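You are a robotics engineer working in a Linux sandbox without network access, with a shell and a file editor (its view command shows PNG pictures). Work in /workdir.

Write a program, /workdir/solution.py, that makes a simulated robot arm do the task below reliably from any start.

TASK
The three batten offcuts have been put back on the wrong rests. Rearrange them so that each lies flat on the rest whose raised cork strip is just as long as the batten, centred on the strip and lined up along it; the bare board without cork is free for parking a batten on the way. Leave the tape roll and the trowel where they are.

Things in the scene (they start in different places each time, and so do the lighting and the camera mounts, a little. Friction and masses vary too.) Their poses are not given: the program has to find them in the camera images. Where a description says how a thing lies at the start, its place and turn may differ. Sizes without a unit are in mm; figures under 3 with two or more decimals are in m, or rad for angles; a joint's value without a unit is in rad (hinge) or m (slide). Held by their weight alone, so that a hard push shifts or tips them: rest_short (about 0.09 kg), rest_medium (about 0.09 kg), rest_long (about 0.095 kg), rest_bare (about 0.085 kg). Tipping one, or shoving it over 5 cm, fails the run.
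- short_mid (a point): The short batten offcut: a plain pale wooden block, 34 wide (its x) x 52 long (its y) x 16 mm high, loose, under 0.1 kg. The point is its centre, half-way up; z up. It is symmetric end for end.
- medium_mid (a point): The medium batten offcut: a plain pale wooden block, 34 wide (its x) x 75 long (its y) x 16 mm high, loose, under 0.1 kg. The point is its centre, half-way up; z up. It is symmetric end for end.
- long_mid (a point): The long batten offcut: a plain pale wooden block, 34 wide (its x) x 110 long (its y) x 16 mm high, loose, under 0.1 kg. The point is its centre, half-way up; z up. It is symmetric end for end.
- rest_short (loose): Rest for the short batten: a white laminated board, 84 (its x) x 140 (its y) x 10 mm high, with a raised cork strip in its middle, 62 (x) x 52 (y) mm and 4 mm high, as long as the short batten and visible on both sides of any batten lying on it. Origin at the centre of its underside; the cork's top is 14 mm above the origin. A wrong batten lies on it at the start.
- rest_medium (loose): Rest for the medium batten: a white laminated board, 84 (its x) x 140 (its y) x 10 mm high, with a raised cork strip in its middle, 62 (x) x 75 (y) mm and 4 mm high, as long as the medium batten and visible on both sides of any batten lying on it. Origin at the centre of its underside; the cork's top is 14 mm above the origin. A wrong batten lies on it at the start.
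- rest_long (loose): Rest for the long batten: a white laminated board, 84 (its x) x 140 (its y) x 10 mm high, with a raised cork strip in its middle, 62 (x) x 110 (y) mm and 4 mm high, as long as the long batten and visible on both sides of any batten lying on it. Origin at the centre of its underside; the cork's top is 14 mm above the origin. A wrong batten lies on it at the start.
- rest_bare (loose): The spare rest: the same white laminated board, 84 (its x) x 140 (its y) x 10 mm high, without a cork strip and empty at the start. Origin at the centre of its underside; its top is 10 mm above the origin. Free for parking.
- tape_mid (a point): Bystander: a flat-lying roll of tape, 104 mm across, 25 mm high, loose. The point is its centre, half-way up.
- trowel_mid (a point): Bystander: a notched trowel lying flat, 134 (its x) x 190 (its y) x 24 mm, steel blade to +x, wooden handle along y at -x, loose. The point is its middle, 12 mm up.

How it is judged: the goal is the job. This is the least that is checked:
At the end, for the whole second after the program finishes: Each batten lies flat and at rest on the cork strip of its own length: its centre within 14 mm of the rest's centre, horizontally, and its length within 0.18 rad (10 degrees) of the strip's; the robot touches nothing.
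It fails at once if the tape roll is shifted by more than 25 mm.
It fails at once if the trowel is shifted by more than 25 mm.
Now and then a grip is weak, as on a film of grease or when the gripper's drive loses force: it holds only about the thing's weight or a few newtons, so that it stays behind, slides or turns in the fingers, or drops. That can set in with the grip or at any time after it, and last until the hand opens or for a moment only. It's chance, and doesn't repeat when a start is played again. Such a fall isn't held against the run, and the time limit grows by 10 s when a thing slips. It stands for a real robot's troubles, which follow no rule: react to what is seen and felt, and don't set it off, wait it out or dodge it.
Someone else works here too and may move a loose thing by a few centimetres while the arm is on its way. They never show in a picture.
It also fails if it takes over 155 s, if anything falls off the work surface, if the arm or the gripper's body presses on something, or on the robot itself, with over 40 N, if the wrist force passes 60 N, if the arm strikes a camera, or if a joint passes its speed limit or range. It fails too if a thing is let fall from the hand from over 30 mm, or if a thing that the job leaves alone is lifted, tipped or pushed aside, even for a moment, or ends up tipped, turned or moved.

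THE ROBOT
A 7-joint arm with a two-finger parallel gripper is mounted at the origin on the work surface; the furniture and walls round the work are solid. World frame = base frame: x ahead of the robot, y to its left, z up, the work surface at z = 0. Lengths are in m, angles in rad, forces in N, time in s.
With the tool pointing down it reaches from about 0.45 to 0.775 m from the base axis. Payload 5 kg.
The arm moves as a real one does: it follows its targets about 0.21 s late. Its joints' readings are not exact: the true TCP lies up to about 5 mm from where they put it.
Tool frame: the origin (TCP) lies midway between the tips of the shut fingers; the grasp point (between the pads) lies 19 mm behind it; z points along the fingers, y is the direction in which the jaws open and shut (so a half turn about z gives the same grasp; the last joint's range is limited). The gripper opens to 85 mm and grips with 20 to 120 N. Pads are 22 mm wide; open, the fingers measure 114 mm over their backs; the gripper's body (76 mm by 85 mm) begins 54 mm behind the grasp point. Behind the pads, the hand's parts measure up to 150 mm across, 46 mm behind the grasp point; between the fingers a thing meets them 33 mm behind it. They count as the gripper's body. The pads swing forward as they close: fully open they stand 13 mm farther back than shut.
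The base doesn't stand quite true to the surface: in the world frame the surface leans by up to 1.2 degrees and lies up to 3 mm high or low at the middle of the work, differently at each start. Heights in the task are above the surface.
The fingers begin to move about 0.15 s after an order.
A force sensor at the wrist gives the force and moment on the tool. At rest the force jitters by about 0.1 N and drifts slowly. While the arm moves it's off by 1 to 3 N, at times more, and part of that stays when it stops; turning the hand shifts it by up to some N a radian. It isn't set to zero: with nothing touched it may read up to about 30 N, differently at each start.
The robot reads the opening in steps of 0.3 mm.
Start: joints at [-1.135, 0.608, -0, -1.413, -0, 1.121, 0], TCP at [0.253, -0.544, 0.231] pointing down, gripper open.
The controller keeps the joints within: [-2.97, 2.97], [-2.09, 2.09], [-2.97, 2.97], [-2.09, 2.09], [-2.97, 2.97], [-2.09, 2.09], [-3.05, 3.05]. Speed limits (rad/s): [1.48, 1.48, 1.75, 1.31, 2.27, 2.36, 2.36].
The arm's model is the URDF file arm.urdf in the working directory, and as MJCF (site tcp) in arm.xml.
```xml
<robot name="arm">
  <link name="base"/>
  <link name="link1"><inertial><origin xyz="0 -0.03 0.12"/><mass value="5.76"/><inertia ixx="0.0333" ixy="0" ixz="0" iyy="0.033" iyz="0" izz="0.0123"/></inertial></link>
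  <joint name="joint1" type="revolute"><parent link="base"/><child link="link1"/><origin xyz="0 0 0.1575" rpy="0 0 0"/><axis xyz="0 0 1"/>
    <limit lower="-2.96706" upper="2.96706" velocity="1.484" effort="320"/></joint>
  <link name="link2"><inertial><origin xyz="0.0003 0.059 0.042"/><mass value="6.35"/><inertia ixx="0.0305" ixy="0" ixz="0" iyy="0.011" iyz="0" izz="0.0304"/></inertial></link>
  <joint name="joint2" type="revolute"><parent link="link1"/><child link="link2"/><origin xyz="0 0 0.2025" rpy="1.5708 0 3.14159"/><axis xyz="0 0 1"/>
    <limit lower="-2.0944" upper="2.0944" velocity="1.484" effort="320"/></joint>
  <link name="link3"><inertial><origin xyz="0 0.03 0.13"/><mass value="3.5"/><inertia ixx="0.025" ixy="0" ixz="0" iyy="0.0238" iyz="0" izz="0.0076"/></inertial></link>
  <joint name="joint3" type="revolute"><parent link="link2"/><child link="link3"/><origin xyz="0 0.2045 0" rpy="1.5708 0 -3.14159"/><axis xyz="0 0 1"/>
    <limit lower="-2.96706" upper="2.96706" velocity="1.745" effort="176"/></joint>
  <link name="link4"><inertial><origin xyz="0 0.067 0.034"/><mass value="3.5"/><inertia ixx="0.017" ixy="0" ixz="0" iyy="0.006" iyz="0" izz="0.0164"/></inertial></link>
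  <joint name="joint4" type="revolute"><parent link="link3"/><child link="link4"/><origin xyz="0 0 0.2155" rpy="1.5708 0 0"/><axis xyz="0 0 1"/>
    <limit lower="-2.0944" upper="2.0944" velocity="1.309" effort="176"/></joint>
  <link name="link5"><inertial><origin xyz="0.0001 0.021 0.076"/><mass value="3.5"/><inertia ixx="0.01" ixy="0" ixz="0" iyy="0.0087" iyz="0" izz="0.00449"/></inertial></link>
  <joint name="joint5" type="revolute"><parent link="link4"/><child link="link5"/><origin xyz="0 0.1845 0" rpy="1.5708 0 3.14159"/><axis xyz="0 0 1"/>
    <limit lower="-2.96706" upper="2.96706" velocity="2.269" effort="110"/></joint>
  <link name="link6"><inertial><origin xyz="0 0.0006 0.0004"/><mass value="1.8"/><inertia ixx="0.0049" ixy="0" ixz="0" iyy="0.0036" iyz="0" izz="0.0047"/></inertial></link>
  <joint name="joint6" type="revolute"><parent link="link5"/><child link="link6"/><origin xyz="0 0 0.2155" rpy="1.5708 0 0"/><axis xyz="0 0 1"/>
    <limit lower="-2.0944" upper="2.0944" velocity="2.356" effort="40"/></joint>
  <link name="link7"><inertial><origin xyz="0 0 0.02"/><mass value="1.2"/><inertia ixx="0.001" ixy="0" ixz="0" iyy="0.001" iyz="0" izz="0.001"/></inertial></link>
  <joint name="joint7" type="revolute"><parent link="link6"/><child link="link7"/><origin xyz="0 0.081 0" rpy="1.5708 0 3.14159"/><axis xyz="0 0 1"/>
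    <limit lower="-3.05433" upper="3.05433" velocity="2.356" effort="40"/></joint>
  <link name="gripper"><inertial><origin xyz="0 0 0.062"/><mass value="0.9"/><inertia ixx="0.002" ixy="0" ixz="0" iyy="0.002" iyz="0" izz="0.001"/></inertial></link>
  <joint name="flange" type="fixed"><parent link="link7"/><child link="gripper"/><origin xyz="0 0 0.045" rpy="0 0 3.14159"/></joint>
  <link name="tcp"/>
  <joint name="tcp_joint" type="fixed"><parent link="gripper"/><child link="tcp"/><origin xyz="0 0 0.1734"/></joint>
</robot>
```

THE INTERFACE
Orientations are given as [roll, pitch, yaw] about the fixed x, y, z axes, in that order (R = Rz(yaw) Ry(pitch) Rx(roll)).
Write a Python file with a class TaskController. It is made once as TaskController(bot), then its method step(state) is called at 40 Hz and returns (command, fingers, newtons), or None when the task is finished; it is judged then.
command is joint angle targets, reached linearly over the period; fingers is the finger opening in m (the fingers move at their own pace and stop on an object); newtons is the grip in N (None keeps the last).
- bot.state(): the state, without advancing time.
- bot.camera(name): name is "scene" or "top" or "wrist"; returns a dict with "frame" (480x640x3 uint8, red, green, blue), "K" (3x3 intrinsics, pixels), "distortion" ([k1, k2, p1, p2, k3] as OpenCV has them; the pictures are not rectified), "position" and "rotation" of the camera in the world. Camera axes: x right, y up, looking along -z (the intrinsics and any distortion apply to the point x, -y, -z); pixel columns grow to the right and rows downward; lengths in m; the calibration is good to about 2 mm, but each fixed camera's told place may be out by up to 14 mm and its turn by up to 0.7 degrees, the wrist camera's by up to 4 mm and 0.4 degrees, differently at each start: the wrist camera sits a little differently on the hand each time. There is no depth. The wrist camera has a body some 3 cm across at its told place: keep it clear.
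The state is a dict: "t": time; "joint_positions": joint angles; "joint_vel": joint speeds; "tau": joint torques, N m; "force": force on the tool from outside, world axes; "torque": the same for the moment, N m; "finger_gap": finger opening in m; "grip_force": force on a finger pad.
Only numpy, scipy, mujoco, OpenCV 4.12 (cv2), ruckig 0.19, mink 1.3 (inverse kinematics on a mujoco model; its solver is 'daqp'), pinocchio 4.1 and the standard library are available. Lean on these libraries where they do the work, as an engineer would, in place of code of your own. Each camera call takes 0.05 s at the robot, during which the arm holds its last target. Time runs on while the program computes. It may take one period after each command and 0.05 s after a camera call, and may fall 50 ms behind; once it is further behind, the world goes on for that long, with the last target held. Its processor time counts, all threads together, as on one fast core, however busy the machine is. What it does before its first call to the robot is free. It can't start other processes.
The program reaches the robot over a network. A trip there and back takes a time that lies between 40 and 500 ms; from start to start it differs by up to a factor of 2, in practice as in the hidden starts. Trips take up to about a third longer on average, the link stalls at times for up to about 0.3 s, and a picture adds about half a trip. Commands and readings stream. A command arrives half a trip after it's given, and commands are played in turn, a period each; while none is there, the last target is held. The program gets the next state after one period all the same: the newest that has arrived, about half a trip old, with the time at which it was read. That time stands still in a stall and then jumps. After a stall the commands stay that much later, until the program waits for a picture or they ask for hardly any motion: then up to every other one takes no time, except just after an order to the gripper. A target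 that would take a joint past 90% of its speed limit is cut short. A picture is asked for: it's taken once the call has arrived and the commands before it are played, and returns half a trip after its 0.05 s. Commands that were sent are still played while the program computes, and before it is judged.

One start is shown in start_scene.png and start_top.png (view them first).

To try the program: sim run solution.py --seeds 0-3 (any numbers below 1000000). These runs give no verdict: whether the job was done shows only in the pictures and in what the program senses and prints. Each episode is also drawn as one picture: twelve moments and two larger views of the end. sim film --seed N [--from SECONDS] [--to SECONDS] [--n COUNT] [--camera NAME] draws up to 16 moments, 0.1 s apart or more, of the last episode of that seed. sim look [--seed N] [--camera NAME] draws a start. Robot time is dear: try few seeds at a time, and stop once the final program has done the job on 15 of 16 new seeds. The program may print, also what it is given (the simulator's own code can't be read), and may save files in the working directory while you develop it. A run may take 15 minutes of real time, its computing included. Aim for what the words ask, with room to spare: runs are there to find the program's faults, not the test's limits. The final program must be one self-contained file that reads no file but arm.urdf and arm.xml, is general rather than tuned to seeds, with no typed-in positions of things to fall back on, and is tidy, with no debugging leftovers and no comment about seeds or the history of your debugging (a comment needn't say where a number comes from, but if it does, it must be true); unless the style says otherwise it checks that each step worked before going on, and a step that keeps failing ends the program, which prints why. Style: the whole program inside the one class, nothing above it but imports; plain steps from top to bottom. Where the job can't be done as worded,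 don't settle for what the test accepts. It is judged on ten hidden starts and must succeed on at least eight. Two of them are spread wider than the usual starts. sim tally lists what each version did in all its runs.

View /workdir/start_scene.png

View /workdir/start_top.png

```bash
cd /workdir; ls -la; cat arm.xml; sim --help; nproc
```

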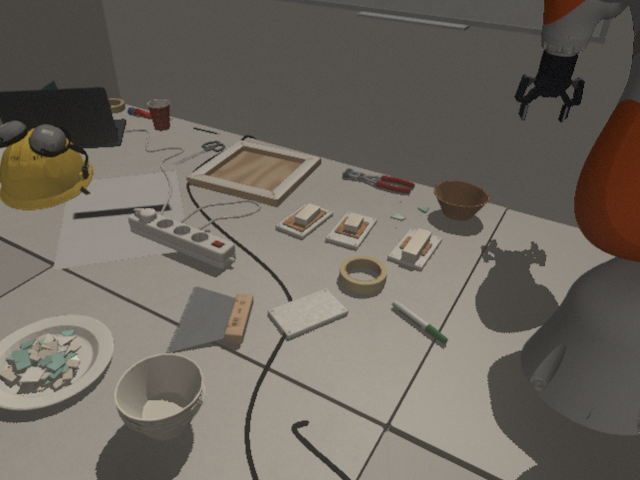

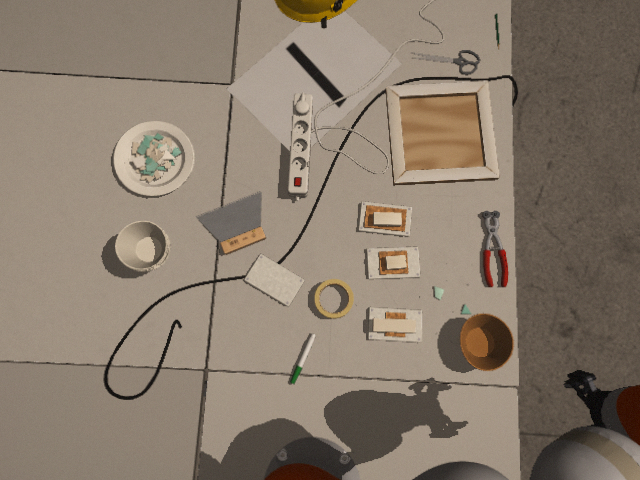

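```text
total 920
drwxr-xr-x  3 agent agent   4096 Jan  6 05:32 .
drwxr-xr-x 23 root  root    4096 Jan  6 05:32 ..
-rw-r--r--  1 agent agent   3293 Jan  1  1970 arm.urdf
-rw-r--r--  1 agent agent   2247 Jan  1  1970 arm.xml
drwxr-xr-x  2 agent agent   4096 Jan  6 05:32 pics
-rw-r--r--  1 agent agent 441994 Jan  1  1970 start_scene.png
-rw-r--r--  1 agent agent 479174 Jan  1  1970 start_top.png
<mujoco model="arm">
  <compiler angle="radian" eulerseq="XYZ"/>
  <worldbody>
    <body name="link1" pos="0 0 0.1575" euler="0 0 0">
      <joint name="joint1" axis="0 0 1" range="-2.96706 2.96706" armature="6.59"/>
      <inertial pos="0 -0.03 0.12" mass="5.76" fullinertia="0.0333 0.033 0.0123 0 0 0"/>
      <body name="link2" pos="0 0 0.2025" euler="1.5708 0 3.14159">
        <joint name="joint2" axis="0 0 1" range="-2.0944 2.0944" armature="6.58"/>
        <inertial pos="0.0003 0.059 0.042" mass="6.35" fullinertia="0.0305 0.011 0.0304 0 0 0"/>
        <body name="link3" pos="0 0.2045 0" euler="1.5708 0 -3.14159">
          <joint name="joint3" axis="0 0 1" range="-2.96706 2.96706" armature="3.12"/>
          <inertial pos="0 0.03 0.13" mass="3.5" fullinertia="0.025 0.0238 0.0076 0 0 0"/>
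          <body name="link4" pos="0 0 0.2155" euler="1.5708 0 0">
            <joint name="joint4" axis="0 0 1" range="-2.0944 2.0944" armature="3.12"/>
            <inertial pos="0 0.067 0.034" mass="3.5" fullinertia="0.017 0.006 0.0164 0 0 0"/>
            <body name="link5" pos="0 0.1845 0" euler="1.5708 0 3.14159">
              <joint name="joint5" axis="0 0 1" range="-2.96706 2.96706" armature="1.76"/>
              <inertial pos="0.0001 0.021 0.076" mass="3.5" fullinertia="0.01 0.0087 0.00449 0 0 0"/>
              <body name="link6" pos="0 0 0.2155" euler="1.5708 0 0">
                <joint name="joint6" axis="0 0 1" range="-2.0944 2.0944" armature="0.512"/>
                <inertial pos="0 0.0006 0.0004" mass="1.8" fullinertia="0.0049 0.0036 0.0047 0 0 0"/>
                <body name="link7" pos="0 0.081 0" euler="1.5708 0 3.14159">
                  <joint name="joint7" axis="0 0 1" range="-3.05433 3.05433" armature="0.504"/>
                  <inertial pos="0 0 0.02" mass="1.2" fullinertia="0.001 0.001 0.001 0 0 0"/>
                  <body name="gripper" pos="0 0 0.045" euler="0 0 3.14159">
                    <inertial pos="0 0 0.062" mass="0.9" diaginertia="0.002 0.002 0.001"/>
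                    <site name="tcp" pos="0 0 0.1734"/>
                  </body>
                </body>
              </body>
            </body>
          </body>
        </body>
      </body>
    </body>
  </worldbody>
</mujoco>usage: sim [-h] {run,look,film,tally} ...

positional arguments:
  {run,look,film,tally}

options:
  -h, --help            show this help message and exit
4
```

```bash
cd /workdir; sim run -h; sim look -h; sim film -h; for s in 1 2 3 4 5 6; do sim look --seed $s --camera top; done; sim look --seed 1 --camera wrist; ls pics
```

```text
usage: sim run [-h] [--seeds SEEDS] [--film] program

positional arguments:
  program

options:
  -h, --help     show this help message and exit
  --seeds SEEDS
  --film
usage: sim look [-h] [--seed SEED] [--camera CAMERA]

options:
  -h, --help       show this help message and exit
  --seed SEED
  --camera CAMERA
usage: sim film [-h] [--seed SEED] [--from START] [--to STOP] [--n N]
                [--camera CAMERA]

options:
  -h, --help       show this help message and exit
  --seed SEED
  --from START
  --to STOP
  --n N
  --camera CAMERA
picture: /workdir/pics/look_1.png
picture: /workdir/pics/look_2.png
picture: /workdir/pics/look_3.png
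picture: /workdir/pics/look_4.png
picture: /workdir/pics/look_5.png
picture: /workdir/pics/look_6.png
picture: /workdir/pics/look_7.png
look_1.png
look_2.png
look_3.png
look_4.png
look_5.png
look_6.png
look_7.png
```

```bash
cd /workdir; python3 -c "
import cv2,numpy as np
I=[cv2.imread(f'pics/look_{i}.png') for i in range(1,8)]
print([i.shape for i in I])
cv2.imwrite('m.png',np.vstack([np.hstack(I[0:3]),np.hstack(I[3:6])]))"
```

View /workdir/m.png

View /workdir/pics/look_7.png

```text
[(480, 640, 3), (480, 640, 3), (480, 640, 3), (480, 640, 3), (480, 640, 3), (480, 640, 3), (480, 640, 3)]
```

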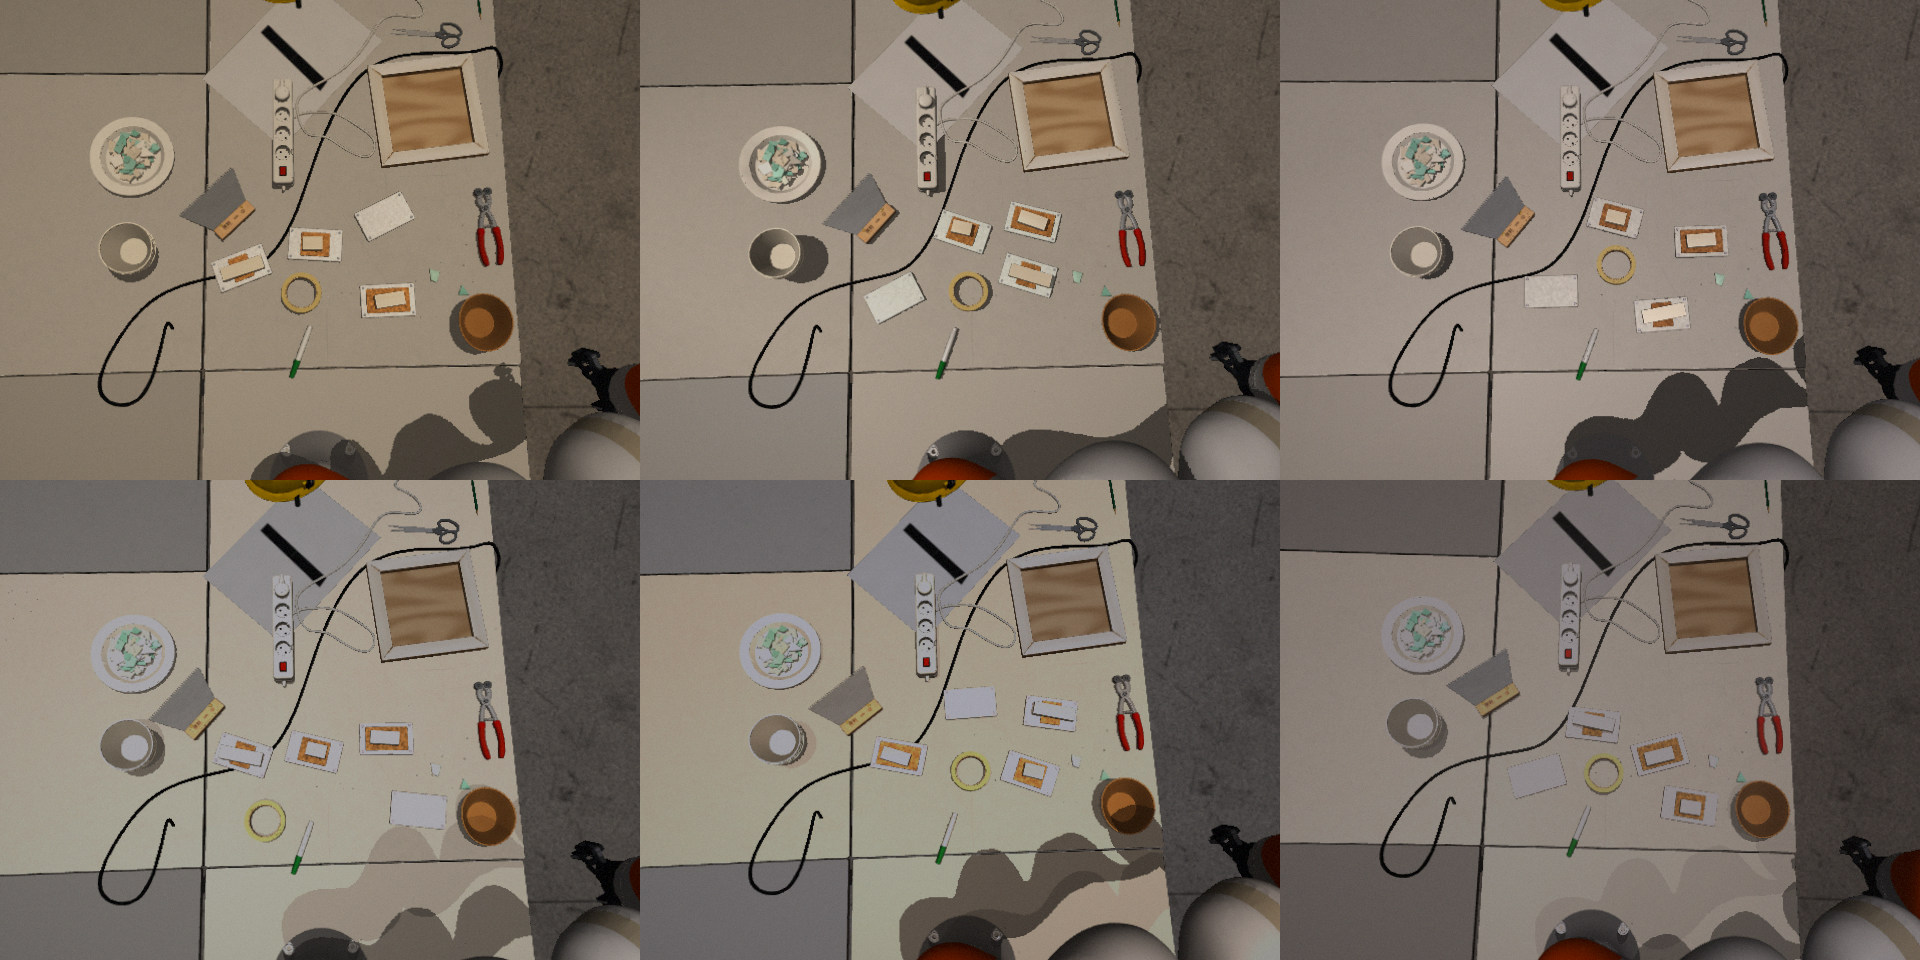

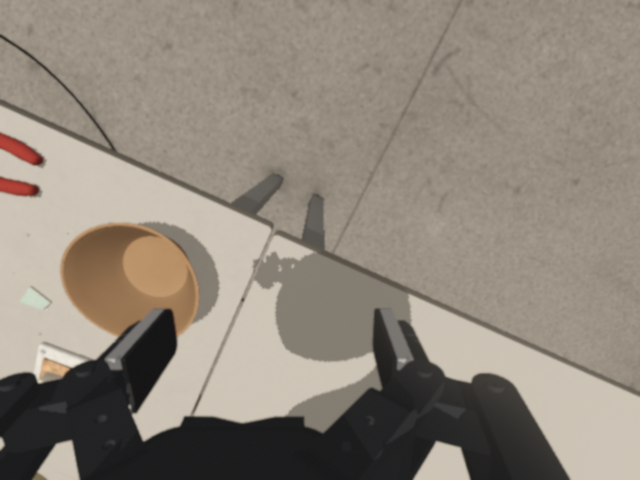

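```bash
cd /workdir; mkdir -p data; cat > probe.py <<'E'
import numpy as np, mujoco, pickle, time
from scipy.spatial.transform import Rotation as Rot
class TaskController:
    def __init__(s,bot):
        s.m=mujoco.MjModel.from_xml_path('arm.xml'); s.d=mujoco.MjData(s.m); s.bot=bot
        s.st=bot.state(); s.q=np.array(s.st['joint_positions']); s.g=s.run(); s.log=[]; s.tr=[]
    def fk(s,q):
        s.d.qpos[:]=q; mujoco.mj_kinematics(s.m,s.d); mujoco.mj_comPos(s.m,s.d)
        return s.d.site_xpos[0].copy(), s.d.site_xmat[0].reshape(3,3).copy()
    def ik(s,p,yaw,q):
        R=Rot.from_euler('xyz',[np.pi,0,yaw]).as_matrix(); q=q.copy()
        for i in range(60):
            a,B=s.fk(q); J=np.zeros((6,7)); mujoco.mj_jacSite(s.m,s.d,J[:3],J[3:],0); J[:,2]=0
            e=np.r_[p-a,Rot.from_matrix(R@B.T).as_rotvec()]
            q+=np.clip(J.T@np.linalg.solve(J@J.T+1e-4*np.eye(6),e),-.2,.2)
        return q
    def go(s,q):
        q0=s.q.copy(); n=int(max(20,np.abs(q-q0).max()*1.9/1.0*40))
        for i in range(1,n+1):
            u=i/n; s.q=q0+(q-q0)*(10*u**3-15*u**4+6*u**5); yield
        for i in range(24): yield
    def snap(s,n):
        c=s.bot.camera(n); st=s.bot.state(); c['name']=n; c['st']=st; c['fk']=s.fk(st['joint_positions']); s.log.append(c)
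        p,R=c['fk']
        if len(s.log)<5: print(n,st['t'],np.round(c['K'],1).tolist(),c['distortion'],c['position'],np.round(c['rotation'],3).tolist())
        if n=='wrist': print(st['t'],p.round(4),(R.T@(c['position']-p)).round(4),np.round(R.T@c['rotation'],3).tolist(),np.round(s.q,2))
    def run(s):
        p,R=s.fk(s.q); print(p,Rot.from_matrix(R).as_euler('xyz'))
        for n in ('top','scene','wrist'): s.snap(n)
        y0=Rot.from_matrix(R).as_euler('xyz')[2]
        for x,y,z in ((.55,-.15,.22),(.55,0.05,.22),(.55,.25,.22),(.55,.1,.12),(.55,-.13,.12)):
            yield from s.go(s.ik(np.array([x,y,z]),y0+1.135-np.pi/2,s.q)); s.snap('wrist')
        s.snap('top'); s.snap('scene')
        pickle.dump((s.log,s.tr),open('data/p%d.pkl'%(time.time()*1000),'wb'))
    def step(s,st):
        s.st=st; s.tr.append((st,s.q.copy()))
        try: next(s.g)
        except StopIteration: return None
        return s.q,0.085,None
E
sim run probe.py --seeds 4-6; ls data
```

```text
seed 4: ran (13.16 s)
  peaks (forces smoothed over 0.04 s; joint_speed as a share of its limit): {'wrist_N': 5.04, 'joint_speed': 0.57}
  printed:
    [ 0.25327612 -0.54390868  0.23131943] [-3.14158800e+00  8.12520572e-06 -1.13498926e+00]
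    top 0.2833 [[515.8, 0.0, 321.4], [0.0, 515.8, 247.7], [0.0, 0.0, 1.0]] [0.05100182 0.         0.         0.         0.        ] [0.35972578 0.00309012 1.32870036] [0.181, -0.006, -1.608]
    scene 0.6 [[517.5, 0.0, 309.9], [0.0, 517.5, 240.9], [0.0, 0.0, 1.0]] [-0.00198137  0.          0.          0.          0.        ] [0.13560388 0.79548589 0.72010983] [0.94, -0.022, -2.608]
    wrist 0.975 [[340.1, 0.0, 318.3], [0.0, 340.1, 242.7], [0.0, 0.0, 1.0]] [-0.02926461  0.          0.          0.          0.        ] [ 0.26980862 -0.62237798  0.37403403] [-0.306, -0.0, -2.705]
    0.975 [ 0.2533 -0.5439  0.2313] [ 0.0781  0.0181 -0.1427] [-0.129, 0.277, 2.705] [-1.13  0.61  0.   -1.41  0.    1.12 -0.  ]
    wrist 4.55 [[340.1, 0.0, 318.3], [0.0, 340.1, 242.7], [0.0, 0.0, 1.0]] [-0.02926461  0.          0.          0.          0.        ] [ 0.53186536 -0.22812521  0.36271581] [-0.306, -0.0, -3.141]
    4.55 [ 0.55 -0.15  0.22] [ 0.0781  0.0181 -0.1427] [0.0, 0.306, 3.141] [-0.27  0.56  0.   -1.53 -0.    1.06  1.3 ]
    6.2 [0.55 0.05 0.22] [ 0.0783  0.0181 -0.1427] [0.0, 0.306, 3.141] [ 0.09  0.52  0.   -1.59 -0.    1.03  1.66]
    7.8167 [0.55 0.25 0.22] [ 0.0782  0.0181 -0.1427] [0.0, 0.306, 3.141] [ 0.43  0.63  0.   -1.41 -0.    1.1   2.  ]
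    9.3083 [0.55   0.1001 0.12  ] [ 0.0779  0.0181 -0.1428] [0.0, 0.306, 3.141] [ 0.18  0.68  0.   -1.63 -0.    0.84  1.75]
    11.05 [ 0.55 -0.13  0.12] [ 0.078   0.0181 -0.1427] [0.0, 0.306, 3.141] [-0.23  0.69  0.   -1.61 -0.    0.84  1.34]
seed 5: ran (13.23 s)
  peaks (forces smoothed over 0.04 s; joint_speed as a share of its limit): {'wrist_N': 5.03, 'joint_speed': 0.56}
  printed:
    [ 0.2532753  -0.54390668  0.23131871] [-3.14158806e+00  8.25935227e-06 -1.13498852e+00]
    top 0.45 [[515.8, 0.0, 321.4], [0.0, 515.8, 247.7], [0.0, 0.0, 1.0]] [0.05100182 0.         0.         0.         0.        ] [ 0.32159205 -0.02613694  1.35451041] [0.199, 0.02, -1.614]
    scene 0.8 [[517.5, 0.0, 309.9], [0.0, 517.5, 240.9], [0.0, 0.0, 1.0]] [-0.00198137  0.          0.          0.          0.        ] [0.12757414 0.78570989 0.70180918] [0.969, 0.015, -2.595]
    wrist 1.1667 [[340.1, 0.0, 318.3], [0.0, 340.1, 242.7], [0.0, 0.0, 1.0]] [-0.02926461  0.          0.          0.          0.        ] [ 0.26981973 -0.62238349  0.37402844] [-0.306, -0.0, -2.705]
    1.1667 [ 0.2533 -0.5439  0.2313] [ 0.0781  0.0181 -0.1427] [-0.129, 0.277, 2.705] [-1.13  0.61  0.   -1.41  0.    1.12 -0.  ]
    wrist 4.6167 [[340.1, 0.0, 318.3], [0.0, 340.1, 242.7], [0.0, 0.0, 1.0]] [-0.02926461  0.          0.          0.          0.        ] [ 0.53187153 -0.22814934  0.36271046] [-0.306, -0.0, -3.141]
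    4.6167 [ 0.55 -0.15  0.22] [ 0.0781  0.0181 -0.1427] [0.0, 0.306, 3.141] [-0.27  0.56  0.   -1.53 -0.    1.06  1.3 ]
    6.275 [0.55 0.05 0.22] [ 0.0783  0.0181 -0.1427] [0.0, 0.306, 3.141] [ 0.09  0.52  0.   -1.59 -0.    1.03  1.66]
    7.875 [0.55 0.25 0.22] [ 0.0783  0.0181 -0.1427] [0.0, 0.306, 3.141] [ 0.43  0.63  0.   -1.41 -0.    1.1   2.  ]
    9.2833 [0.55   0.1001 0.1201] [ 0.078   0.0181 -0.1428] [0.0, 0.306, 3.141] [ 0.18  0.68  0.   -1.63 -0.    0.84  1.75]
    11.0917 [ 0.55 -0.13  0.12] [ 0.078   0.0181 -0.1427] [0.0, 0.306, 3.141] [-0.23  0.69  0.   -1.61 -0.    0.84  1.34]
seed 6: ran (14.41 s)
  peaks (forces smoothed over 0.04 s; joint_speed as a share of its limit): {'wrist_N': 4.77, 'joint_speed': 0.55}
  printed:
    [ 0.25327023 -0.54390825  0.23132052] [ 3.14159128e+00  1.25957946e-05 -1.13499764e+00]
    top 0.375 [[515.8, 0.0, 321.4], [0.0, 515.8, 247.7], [0.0, 0.0, 1.0]] [0.05100182 0.         0.         0.         0.        ] [ 0.34479243 -0.02432632  1.3679303 ] [0.171, 0.0, -1.544]
    scene 0.8333 [[517.5, 0.0, 309.9], [0.0, 517.5, 240.9], [0.0, 0.0, 1.0]] [-0.00198137  0.          0.          0.          0.        ] [0.14649767 0.79703956 0.72655745] [0.948, 0.011, -2.624]
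    wrist 1.5 [[340.1, 0.0, 318.3], [0.0, 340.1, 242.7], [0.0, 0.0, 1.0]] [-0.02926461  0.          0.          0.          0.        ] [ 0.26981205 -0.62237952  0.37403516] [-0.306, -0.0, -2.705]
    1.5 [ 0.2533 -0.5439  0.2313] [ 0.0781  0.0181 -0.1427] [-0.129, 0.277, 2.705] [-1.14  0.61  0.   -1.41 -0.    1.12 -0.  ]
    wrist 5.05 [[340.1, 0.0, 318.3], [0.0, 340.1, 242.7], [0.0, 0.0, 1.0]] [-0.02926461  0.          0.          0.          0.        ] [ 0.53186559 -0.22814231  0.36271723] [-0.306, -0.0, -3.141]
    5.05 [ 0.55 -0.15  0.22] [ 0.0781  0.0181 -0.1427] [0.0, 0.306, 3.141] [-0.27  0.56  0.   -1.53 -0.    1.06  1.3 ]
    6.7833 [0.55 0.05 0.22] [ 0.0783  0.0181 -0.1427] [0.0, 0.306, 3.141] [ 0.09  0.52  0.   -1.59 -0.    1.03  1.66]
    8.5 [0.55 0.25 0.22] [ 0.0783  0.0181 -0.1427] [0.0, 0.306, 3.141] [ 0.43  0.63  0.   -1.41 -0.    1.1   2.  ]
    10.05 [0.55   0.1001 0.12  ] [ 0.0778  0.0181 -0.1429] [0.0, 0.306, 3.141] [ 0.18  0.68  0.   -1.63 -0.    0.84  1.75]
    11.925 [ 0.55   -0.1299  0.12  ] [ 0.0778  0.0181 -0.1427] [0.0, 0.306, 3.141] [-0.23  0.69  0.   -1.61 -0.    0.84  1.34]
seed 4 drawn, picture: /workdir/pics/film_3_4.png
seed 5 drawn, picture: /workdir/pics/film_3_5.png
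seed 6 drawn, picture: /workdir/pics/film_3_6.png
3 run
p1799213630892.pkl
p1799213631033.pkl
p1799213631718.pkl
```

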